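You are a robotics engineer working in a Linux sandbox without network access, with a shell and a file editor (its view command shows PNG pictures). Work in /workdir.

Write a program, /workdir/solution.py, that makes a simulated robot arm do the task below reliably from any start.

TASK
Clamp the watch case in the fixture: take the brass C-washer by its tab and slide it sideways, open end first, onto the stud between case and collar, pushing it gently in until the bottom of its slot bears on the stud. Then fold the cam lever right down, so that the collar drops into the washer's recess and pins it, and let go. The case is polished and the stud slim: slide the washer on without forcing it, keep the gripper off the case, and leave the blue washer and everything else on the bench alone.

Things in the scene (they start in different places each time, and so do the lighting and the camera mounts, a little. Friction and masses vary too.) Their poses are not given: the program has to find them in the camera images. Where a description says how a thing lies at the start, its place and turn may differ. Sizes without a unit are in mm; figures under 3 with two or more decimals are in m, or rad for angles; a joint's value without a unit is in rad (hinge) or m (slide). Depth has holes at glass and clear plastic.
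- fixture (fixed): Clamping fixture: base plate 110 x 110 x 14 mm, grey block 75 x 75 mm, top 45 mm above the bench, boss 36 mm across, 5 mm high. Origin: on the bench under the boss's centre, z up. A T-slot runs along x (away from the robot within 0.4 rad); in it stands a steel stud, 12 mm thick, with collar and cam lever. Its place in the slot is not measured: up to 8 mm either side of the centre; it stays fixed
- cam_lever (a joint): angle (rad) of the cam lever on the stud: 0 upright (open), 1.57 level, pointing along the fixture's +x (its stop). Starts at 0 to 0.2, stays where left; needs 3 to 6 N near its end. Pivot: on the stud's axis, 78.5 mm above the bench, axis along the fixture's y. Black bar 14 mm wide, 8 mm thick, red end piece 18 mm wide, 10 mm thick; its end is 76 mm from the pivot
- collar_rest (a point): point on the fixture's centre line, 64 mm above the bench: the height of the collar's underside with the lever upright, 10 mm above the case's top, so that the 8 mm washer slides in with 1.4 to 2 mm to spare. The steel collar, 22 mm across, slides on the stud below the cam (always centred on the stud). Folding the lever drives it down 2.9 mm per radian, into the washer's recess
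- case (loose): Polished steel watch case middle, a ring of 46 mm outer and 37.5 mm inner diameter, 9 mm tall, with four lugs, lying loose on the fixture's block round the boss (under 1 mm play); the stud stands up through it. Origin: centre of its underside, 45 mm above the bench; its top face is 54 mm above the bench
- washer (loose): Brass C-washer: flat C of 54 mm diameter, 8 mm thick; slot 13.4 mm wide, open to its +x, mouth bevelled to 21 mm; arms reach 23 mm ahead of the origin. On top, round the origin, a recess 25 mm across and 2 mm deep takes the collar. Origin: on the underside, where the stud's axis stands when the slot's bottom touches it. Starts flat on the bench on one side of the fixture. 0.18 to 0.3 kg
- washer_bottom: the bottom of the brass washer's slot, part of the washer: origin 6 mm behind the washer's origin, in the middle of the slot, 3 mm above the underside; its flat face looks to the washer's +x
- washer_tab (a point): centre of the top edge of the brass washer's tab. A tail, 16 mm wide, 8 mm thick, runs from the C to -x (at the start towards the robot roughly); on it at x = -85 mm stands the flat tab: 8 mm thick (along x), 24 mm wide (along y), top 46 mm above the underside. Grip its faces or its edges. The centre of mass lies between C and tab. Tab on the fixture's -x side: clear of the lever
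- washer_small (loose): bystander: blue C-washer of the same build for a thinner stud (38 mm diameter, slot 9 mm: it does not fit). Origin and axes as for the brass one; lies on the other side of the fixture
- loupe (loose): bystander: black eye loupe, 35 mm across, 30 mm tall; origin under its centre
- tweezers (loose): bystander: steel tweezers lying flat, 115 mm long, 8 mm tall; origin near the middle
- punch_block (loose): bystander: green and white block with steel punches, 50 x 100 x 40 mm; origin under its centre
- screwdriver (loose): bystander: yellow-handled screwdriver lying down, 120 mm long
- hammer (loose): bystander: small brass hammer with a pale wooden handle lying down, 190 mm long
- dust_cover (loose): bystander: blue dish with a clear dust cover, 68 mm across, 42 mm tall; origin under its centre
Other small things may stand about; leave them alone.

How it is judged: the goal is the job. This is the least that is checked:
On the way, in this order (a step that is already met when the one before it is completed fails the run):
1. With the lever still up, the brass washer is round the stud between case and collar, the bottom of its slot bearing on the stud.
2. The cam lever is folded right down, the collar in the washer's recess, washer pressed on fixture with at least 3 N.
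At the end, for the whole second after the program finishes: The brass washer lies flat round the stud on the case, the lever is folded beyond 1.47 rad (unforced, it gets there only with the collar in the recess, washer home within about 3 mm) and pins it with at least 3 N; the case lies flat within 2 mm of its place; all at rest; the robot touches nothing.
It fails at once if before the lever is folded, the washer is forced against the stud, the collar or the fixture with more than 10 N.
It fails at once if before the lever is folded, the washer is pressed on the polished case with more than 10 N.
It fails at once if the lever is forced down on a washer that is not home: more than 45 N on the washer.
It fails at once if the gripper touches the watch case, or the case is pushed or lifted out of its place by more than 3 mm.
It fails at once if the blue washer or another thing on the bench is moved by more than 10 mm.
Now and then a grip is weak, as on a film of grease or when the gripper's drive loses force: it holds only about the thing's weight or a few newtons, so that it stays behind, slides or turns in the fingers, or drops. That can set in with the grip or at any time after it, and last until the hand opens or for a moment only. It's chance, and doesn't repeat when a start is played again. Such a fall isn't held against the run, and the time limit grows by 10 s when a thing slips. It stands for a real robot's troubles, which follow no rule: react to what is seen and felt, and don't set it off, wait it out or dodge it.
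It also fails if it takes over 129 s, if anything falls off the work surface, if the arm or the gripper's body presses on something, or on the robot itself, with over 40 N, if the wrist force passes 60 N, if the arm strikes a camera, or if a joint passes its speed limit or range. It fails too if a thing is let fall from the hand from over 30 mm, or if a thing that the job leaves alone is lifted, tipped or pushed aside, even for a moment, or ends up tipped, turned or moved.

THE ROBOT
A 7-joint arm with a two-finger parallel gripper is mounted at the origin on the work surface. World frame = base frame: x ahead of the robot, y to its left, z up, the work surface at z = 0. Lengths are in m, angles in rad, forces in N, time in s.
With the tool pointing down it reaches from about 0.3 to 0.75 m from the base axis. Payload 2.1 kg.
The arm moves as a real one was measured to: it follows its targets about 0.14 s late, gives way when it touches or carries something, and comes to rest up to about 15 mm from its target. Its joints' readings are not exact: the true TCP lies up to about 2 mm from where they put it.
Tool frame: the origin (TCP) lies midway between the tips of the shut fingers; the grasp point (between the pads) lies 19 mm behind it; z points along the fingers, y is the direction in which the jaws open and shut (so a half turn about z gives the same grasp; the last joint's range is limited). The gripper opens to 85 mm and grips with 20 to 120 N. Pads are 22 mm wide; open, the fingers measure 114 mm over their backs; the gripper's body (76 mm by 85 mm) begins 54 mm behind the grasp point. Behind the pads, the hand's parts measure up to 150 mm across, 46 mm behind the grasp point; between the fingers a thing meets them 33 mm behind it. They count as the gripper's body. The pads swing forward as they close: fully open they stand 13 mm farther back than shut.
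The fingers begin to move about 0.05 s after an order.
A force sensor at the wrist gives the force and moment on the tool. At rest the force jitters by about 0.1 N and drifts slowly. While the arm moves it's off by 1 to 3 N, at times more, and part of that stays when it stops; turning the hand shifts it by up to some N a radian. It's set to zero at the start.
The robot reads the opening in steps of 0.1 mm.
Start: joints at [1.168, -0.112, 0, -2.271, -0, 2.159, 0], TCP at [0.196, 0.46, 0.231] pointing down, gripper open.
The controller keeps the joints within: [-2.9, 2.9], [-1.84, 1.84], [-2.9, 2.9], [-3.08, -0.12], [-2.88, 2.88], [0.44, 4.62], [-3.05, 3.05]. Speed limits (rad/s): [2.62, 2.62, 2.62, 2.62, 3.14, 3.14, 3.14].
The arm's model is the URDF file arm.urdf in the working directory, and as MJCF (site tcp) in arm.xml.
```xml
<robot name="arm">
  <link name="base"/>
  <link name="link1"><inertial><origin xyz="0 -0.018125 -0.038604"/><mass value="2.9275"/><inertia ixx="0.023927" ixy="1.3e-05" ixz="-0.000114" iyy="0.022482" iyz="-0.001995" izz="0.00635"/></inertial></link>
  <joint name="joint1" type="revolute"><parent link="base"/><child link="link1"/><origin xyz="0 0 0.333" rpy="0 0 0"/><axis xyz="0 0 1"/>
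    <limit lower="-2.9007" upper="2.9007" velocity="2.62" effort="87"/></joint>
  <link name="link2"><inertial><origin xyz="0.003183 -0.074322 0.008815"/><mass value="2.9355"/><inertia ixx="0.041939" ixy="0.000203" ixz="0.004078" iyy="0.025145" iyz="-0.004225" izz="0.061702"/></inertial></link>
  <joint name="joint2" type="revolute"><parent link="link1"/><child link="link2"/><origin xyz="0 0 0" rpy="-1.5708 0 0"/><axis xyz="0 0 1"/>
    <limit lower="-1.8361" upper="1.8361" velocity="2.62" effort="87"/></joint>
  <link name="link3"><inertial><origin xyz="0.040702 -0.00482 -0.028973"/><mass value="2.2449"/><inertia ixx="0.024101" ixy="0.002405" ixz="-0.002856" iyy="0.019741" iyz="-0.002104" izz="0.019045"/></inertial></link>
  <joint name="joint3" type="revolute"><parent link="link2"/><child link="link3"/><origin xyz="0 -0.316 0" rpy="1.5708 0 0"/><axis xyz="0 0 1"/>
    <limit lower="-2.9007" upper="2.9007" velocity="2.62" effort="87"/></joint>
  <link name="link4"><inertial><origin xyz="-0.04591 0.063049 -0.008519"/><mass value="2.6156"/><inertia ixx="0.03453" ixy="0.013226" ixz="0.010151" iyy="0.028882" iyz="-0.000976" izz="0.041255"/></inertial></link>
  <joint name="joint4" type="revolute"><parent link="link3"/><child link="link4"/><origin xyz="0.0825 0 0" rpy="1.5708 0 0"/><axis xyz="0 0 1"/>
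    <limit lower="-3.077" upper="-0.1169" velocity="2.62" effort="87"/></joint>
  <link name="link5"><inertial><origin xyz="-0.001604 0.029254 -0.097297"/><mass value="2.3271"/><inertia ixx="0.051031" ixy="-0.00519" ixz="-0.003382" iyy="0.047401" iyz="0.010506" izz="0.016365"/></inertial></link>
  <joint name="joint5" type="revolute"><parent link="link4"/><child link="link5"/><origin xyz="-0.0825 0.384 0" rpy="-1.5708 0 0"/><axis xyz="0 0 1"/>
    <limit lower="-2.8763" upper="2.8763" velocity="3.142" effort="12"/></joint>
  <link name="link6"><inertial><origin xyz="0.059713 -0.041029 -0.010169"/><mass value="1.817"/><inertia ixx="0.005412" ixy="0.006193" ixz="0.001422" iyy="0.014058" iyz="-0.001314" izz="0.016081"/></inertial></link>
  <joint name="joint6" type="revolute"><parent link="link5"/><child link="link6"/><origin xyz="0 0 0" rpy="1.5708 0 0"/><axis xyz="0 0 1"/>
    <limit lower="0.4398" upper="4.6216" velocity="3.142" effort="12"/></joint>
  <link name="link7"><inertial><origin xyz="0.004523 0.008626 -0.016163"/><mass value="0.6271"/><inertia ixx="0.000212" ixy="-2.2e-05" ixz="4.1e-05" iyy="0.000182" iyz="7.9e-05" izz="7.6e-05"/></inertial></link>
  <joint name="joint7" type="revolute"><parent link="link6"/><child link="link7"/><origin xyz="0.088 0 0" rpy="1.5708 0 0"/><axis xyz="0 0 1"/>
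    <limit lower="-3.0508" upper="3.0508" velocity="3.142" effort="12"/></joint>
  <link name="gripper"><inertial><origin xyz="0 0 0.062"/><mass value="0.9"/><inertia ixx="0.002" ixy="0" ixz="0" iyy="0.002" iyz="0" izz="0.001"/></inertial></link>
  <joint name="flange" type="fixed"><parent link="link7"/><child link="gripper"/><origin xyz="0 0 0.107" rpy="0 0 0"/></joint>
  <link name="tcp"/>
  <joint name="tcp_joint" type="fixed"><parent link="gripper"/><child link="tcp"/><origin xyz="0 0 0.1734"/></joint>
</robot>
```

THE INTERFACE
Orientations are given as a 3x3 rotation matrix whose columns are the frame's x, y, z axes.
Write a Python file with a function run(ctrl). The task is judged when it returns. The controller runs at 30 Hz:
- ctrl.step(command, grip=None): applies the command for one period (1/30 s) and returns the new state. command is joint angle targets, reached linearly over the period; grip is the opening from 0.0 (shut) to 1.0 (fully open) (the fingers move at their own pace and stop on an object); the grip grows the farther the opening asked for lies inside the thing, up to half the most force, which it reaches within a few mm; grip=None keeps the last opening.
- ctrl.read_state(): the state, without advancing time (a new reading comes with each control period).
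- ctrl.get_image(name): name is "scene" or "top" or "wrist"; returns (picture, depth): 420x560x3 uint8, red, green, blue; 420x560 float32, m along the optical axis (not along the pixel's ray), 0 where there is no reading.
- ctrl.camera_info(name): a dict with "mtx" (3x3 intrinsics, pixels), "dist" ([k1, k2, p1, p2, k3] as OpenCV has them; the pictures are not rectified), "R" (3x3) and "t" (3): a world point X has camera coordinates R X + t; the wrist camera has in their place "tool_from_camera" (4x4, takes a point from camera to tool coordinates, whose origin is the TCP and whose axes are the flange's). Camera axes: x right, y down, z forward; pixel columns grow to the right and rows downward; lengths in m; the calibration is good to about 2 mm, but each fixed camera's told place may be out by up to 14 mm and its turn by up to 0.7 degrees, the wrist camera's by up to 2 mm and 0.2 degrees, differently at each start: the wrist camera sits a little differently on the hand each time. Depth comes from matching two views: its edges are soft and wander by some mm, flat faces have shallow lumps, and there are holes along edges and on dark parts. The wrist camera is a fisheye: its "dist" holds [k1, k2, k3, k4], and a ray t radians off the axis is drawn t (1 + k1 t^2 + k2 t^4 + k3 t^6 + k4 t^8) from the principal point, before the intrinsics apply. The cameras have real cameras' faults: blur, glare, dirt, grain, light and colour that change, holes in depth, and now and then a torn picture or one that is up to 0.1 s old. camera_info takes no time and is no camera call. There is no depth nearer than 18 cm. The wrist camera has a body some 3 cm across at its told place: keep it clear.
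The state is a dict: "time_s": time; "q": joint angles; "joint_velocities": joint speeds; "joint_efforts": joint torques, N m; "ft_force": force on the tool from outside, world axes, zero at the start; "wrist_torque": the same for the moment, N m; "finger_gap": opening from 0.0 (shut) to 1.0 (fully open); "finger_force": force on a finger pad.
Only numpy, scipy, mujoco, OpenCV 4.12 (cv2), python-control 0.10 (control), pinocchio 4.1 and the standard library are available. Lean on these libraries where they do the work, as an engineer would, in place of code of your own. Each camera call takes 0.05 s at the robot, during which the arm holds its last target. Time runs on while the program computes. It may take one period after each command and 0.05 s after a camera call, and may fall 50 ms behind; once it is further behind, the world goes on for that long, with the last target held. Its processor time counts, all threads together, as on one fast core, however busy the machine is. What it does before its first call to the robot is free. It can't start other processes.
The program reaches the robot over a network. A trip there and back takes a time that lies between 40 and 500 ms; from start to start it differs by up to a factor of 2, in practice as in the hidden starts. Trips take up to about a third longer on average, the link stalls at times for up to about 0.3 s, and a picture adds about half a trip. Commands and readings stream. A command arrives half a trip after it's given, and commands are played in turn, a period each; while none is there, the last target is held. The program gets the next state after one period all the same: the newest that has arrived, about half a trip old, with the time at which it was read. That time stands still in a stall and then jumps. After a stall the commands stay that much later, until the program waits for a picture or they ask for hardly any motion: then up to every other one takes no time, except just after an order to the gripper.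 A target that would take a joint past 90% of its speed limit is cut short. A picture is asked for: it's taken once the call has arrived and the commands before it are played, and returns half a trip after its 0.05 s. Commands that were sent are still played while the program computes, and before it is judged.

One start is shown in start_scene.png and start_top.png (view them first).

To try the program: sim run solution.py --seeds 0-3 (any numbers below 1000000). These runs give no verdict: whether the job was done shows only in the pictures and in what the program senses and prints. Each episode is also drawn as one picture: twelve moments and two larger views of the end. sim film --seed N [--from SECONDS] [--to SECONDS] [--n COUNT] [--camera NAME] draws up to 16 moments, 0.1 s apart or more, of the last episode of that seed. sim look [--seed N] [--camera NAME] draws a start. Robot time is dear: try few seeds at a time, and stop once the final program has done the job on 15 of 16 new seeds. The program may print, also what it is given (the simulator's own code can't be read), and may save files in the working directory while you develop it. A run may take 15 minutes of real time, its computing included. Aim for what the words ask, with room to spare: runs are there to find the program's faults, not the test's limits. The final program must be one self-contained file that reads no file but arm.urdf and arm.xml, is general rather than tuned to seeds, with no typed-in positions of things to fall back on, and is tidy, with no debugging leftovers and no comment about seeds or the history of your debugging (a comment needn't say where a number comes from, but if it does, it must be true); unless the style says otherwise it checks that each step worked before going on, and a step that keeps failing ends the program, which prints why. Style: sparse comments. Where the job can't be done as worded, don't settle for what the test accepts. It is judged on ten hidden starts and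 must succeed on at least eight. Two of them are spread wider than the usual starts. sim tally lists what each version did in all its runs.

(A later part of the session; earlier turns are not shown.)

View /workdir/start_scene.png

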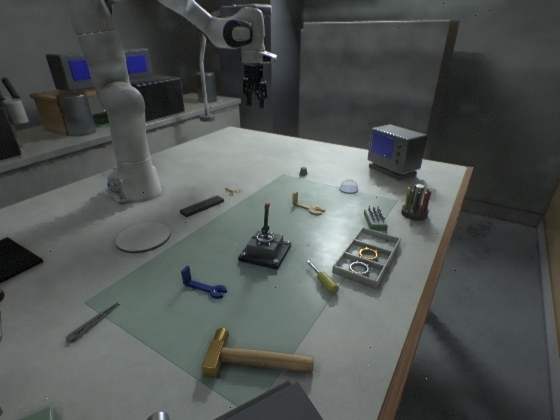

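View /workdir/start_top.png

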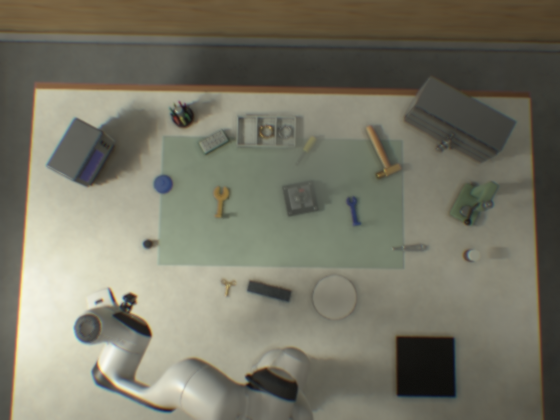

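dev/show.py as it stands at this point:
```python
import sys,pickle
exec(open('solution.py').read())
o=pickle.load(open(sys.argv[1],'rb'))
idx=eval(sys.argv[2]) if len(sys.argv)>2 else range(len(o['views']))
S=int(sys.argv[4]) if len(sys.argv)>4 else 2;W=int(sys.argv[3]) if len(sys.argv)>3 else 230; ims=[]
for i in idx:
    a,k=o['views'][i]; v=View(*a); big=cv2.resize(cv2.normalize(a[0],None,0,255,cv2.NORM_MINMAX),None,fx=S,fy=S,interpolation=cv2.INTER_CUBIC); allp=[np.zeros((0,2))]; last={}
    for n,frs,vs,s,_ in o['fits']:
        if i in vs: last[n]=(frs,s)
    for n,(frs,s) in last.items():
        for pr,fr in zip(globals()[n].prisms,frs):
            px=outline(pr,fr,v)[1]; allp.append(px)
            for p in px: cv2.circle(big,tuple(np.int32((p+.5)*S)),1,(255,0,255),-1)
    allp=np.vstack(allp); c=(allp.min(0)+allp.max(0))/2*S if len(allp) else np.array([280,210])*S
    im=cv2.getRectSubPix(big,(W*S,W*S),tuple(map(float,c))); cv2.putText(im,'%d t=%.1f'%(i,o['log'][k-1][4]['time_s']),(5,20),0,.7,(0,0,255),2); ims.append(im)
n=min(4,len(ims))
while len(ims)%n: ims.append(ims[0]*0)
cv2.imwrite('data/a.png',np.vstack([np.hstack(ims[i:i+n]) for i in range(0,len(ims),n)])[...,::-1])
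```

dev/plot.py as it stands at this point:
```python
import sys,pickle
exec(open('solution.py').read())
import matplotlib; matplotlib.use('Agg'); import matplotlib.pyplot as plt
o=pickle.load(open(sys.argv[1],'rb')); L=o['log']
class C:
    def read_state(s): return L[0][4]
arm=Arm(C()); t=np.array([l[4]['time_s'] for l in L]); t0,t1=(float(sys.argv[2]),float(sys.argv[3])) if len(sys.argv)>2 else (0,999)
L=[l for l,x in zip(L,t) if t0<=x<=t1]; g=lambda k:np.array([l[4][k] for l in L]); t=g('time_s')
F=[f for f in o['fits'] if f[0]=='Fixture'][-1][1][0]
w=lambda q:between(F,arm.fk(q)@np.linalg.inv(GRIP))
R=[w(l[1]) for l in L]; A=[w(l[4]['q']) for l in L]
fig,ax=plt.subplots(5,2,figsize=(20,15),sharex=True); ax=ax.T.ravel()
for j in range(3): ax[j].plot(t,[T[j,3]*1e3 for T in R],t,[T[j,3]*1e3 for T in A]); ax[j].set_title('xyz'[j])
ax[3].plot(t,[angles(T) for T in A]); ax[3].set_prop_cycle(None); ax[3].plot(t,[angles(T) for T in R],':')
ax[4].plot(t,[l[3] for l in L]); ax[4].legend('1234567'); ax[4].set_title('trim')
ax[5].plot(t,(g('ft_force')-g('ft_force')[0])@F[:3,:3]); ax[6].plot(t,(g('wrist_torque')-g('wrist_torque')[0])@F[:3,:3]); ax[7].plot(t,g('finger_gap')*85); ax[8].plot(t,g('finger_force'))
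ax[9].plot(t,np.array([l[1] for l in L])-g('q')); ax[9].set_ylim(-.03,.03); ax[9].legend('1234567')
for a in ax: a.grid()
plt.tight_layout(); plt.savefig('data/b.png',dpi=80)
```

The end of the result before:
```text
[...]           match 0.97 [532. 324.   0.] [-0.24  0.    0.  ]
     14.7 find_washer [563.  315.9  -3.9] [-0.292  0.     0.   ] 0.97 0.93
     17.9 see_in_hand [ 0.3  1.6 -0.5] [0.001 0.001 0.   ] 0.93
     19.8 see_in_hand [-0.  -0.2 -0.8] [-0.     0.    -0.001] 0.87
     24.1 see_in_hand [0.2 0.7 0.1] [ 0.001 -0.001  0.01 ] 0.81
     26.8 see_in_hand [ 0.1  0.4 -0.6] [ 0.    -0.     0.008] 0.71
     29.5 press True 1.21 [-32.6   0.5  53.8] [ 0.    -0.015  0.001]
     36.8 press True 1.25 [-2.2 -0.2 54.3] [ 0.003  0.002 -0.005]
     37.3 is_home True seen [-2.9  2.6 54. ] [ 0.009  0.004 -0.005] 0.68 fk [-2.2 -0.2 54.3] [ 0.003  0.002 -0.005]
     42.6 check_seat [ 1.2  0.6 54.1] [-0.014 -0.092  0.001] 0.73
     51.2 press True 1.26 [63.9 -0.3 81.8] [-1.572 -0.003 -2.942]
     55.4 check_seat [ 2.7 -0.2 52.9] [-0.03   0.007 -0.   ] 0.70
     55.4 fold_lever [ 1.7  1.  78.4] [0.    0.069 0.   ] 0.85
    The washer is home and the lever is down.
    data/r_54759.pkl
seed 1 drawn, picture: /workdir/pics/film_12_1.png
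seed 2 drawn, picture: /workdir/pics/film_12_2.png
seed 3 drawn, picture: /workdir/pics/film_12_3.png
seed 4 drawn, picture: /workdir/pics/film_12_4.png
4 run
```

```bash
cd /workdir; python dev/show.py data/r_54759.pkl; python dev/plot.py data/r_54759.pkl 26 53; sim film --seed 4 --from 36 --to 56 --n 12 --camera wrist
```

View /workdir/data/a.png

View /workdir/data/b.png

```text
picture: /workdir/pics/part_0_4.png
```

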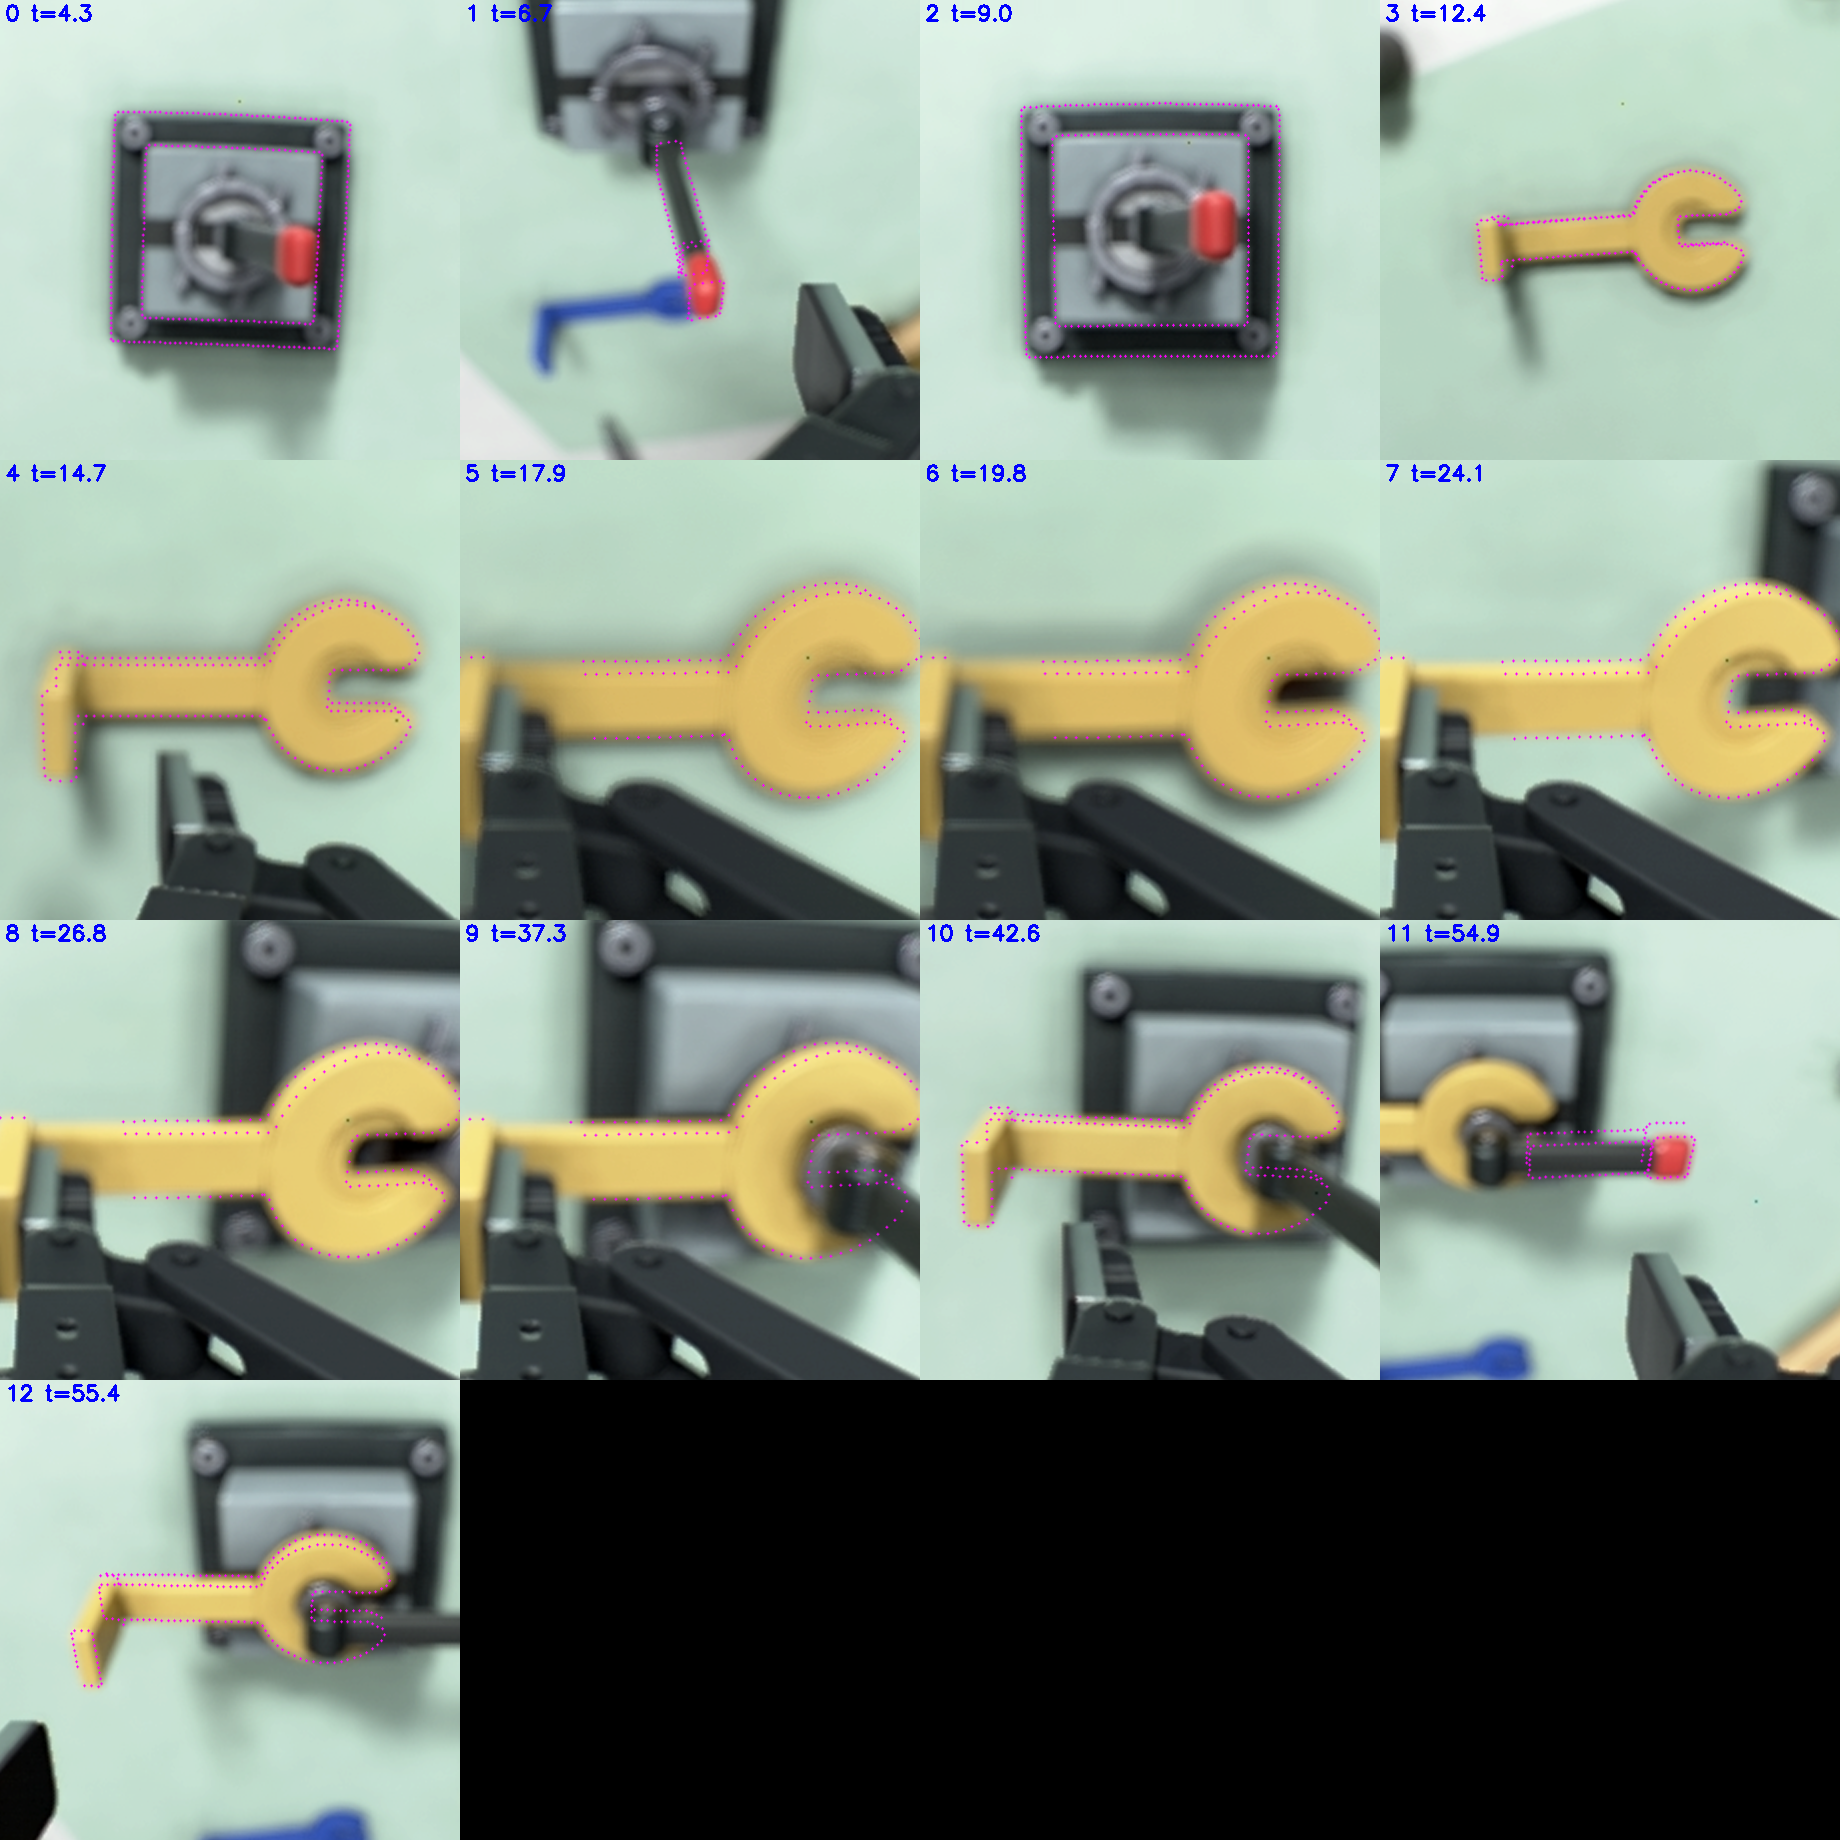

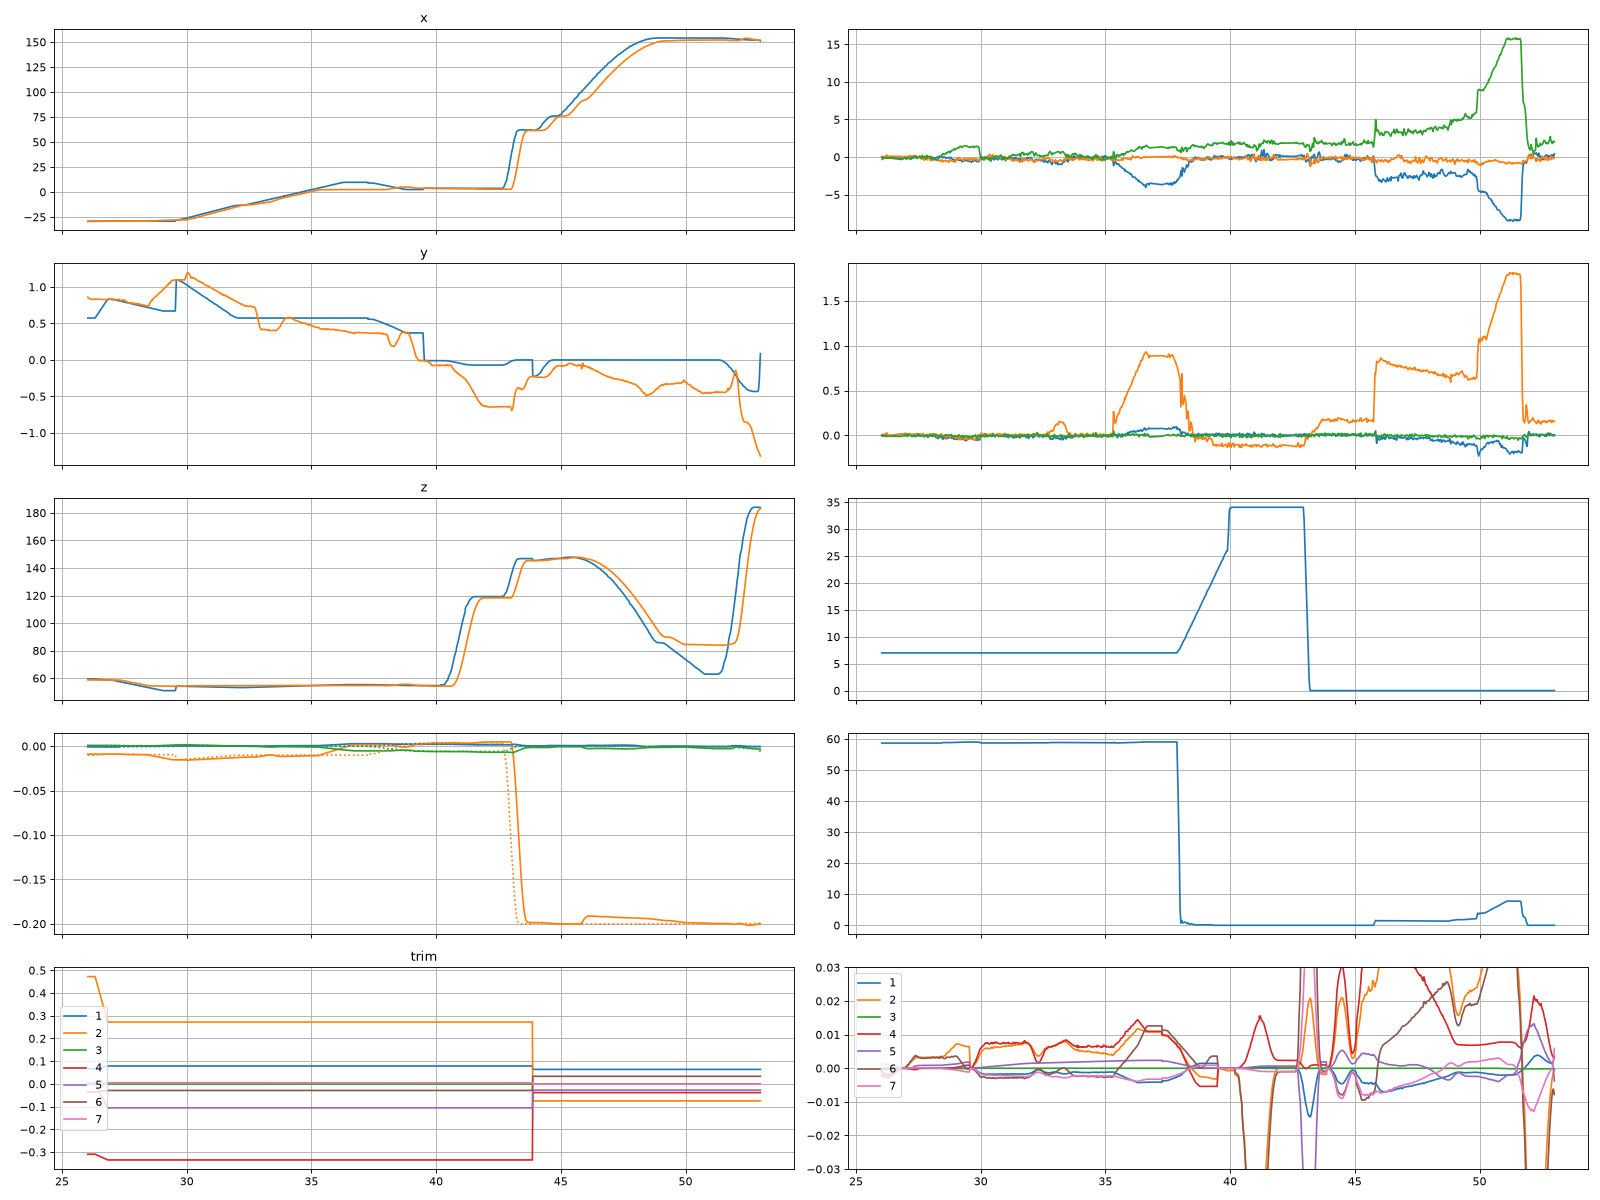

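```bash
cd /workdir; cat > dev/t3.py <<'E'
import pickle,glob,time
exec(open('solution.py').read())
np.set_printoptions(precision=4,suppress=True,linewidth=170)
f=lambda T:'%s %s'%((T[:3,3]*1000).round(1),angles(T).round(3))
ims=[]
for n in ['55570','13086','00204','54759']:
    o=pickle.load(open('data/r_%s.pkl'%n,'rb')); V=[View(*a) for a,k in o['views']]
    F=on_bench(o['fits'][1][1][0]); print(n,'lever',f(between(F,o['fits'][2][1][0])), 'folded',f(between(F,o['fits'][-2][1][0])))
    for i in (1,9,10,12):
        G,s=locate(Fixture,F,[.003,.003,.0005,.005],[V[i]]); W=[q[1][0] for q in o['fits'] if q[0]=='Washer' and q[2]==[i]]
        print('  ',i,f(between(F,G)),round(s,2), f(between(F,W[-1])) if W else '')
    row=[]
    for i,z in ((1,.0785),(1,.066),(10,.064),(12,.064)):
        g=np.arange(-.03,.03,.00015); X,Y=np.meshgrid(g,-g); px=V[i].project(apply(F,np.c_[X.ravel(),Y.ravel(),np.full(X.size,z)])).reshape(*X.shape,2)
        im=cv2.normalize(cv2.remap(V[i].picture,np.float32(px),None,cv2.INTER_CUBIC),None,0,255,cv2.NORM_MINMAX); im=np.uint8((im/255)**.7*255)
        d=between(F,[q[1][0] for q in o['fits'] if q[0]=='Washer' and q[2]==[9]][0])[0,3]
        cv2.circle(im,(int((d+.03)/.00015),200),int(.011/.00015),(255,0,255),1); cv2.drawMarker(im,(int((d+.03)/.00015),200),(255,0,255)); row.append(im)
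    ims.append(np.hstack(row))
cv2.imwrite('data/a.png',np.vstack(ims)[...,::-1])
E
python dev/t3.py
```

View /workdir/data/a.png

```text
55570 lever [ 5.4  0.2 77. ] [-0.     0.083 -0.   ] folded [ 5.1  2.3 77.8] [-0.     0.011 -0.   ]
   1 [ 1.4  0.9 -0. ] [-0.001  0.     0.   ] 0.61 
   9 [ 0.5  2.4 -0. ] [0. 0. 0.] 0.32 [ 4.5  1.4 54.1] [0.005 0.001 0.004]
   10 [ 0.5  2.  -0. ] [-0.002  0.     0.   ] 0.55 [ 5.  -0.4 55.6] [-0.012 -0.107  0.001]
   12 [0.9 0.6 0. ] [0.001 0.    0.   ] 0.5 [ 6.  -0.5 53.3] [-0.022  0.005 -0.001]
13086 lever [-1.5  0.1 77.6] [0.    0.117 0.   ] folded [-2.4  0.9 78.4] [0.   0.05 0.  ]
   1 [ 0.8  1.9 -0.1] [0. 0. 0.] 0.66 
   9 [ 0.5 -0.  -0. ] [0.002 0.    0.   ] 0.28 [-3.9  1.1 55.2] [ 0.008 -0.002 -0.006]
   10 [-0.1 -0.6 -0.1] [0.002 0.    0.   ] 0.58 [-3.2 -0.4 55.9] [-0.023 -0.11   0.002]
   12 [ 0.4  1.7 -0.1] [0. 0. 0.] 0.57 [-1.9 -1.2 53.7] [-0.028  0.001 -0.   ]
00204 lever [-6.   0.4 77.8] [0.    0.115 0.   ] folded [-6.6  1.6 77.9] [ 0.     0.034 -0.   ]
   1 [ 1.5  1.9 -0.1] [0.002 0.    0.   ] 0.67 
   9 [ 0.8 -1.1  0.1] [0.002 0.    0.   ] 0.24 [-7.   1.9 54.7] [ 0.001 -0.005  0.001]
   10 [-0.9 -0.6 -0.1] [0.001 0.    0.   ] 0.5 [-7.8  0.8 56.6] [-0.037 -0.121  0.004]
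   12 [ 1.   1.1 -0.1] [0.001 0.    0.   ] 0.56 [-6.4 -0.1 53.6] [-0.031  0.001  0.   ]
54759 lever [ 4.7  1.4 75.6] [0.   0.16 0.  ] folded [ 3.5  1.  78.4] [0.    0.069 0.   ]
   1 [ 1.3  0.4 -0.1] [-0.001  0.     0.   ] 0.67 
   9 [-0.   0.7 -0. ] [0. 0. 0.] 0.3 [ 1.8  2.6 54. ] [ 0.009  0.004 -0.005]
   10 [-0.2  0.  -0.1] [-0.001  0.     0.   ] 0.59 [ 3.   0.6 54.1] [-0.014 -0.092  0.001]
   12 [ 1.1  1.7 -0.1] [-0.001  0.     0.   ] 0.58 [ 4.5 -0.2 52.9] [-0.03   0.007 -0.   ]
```

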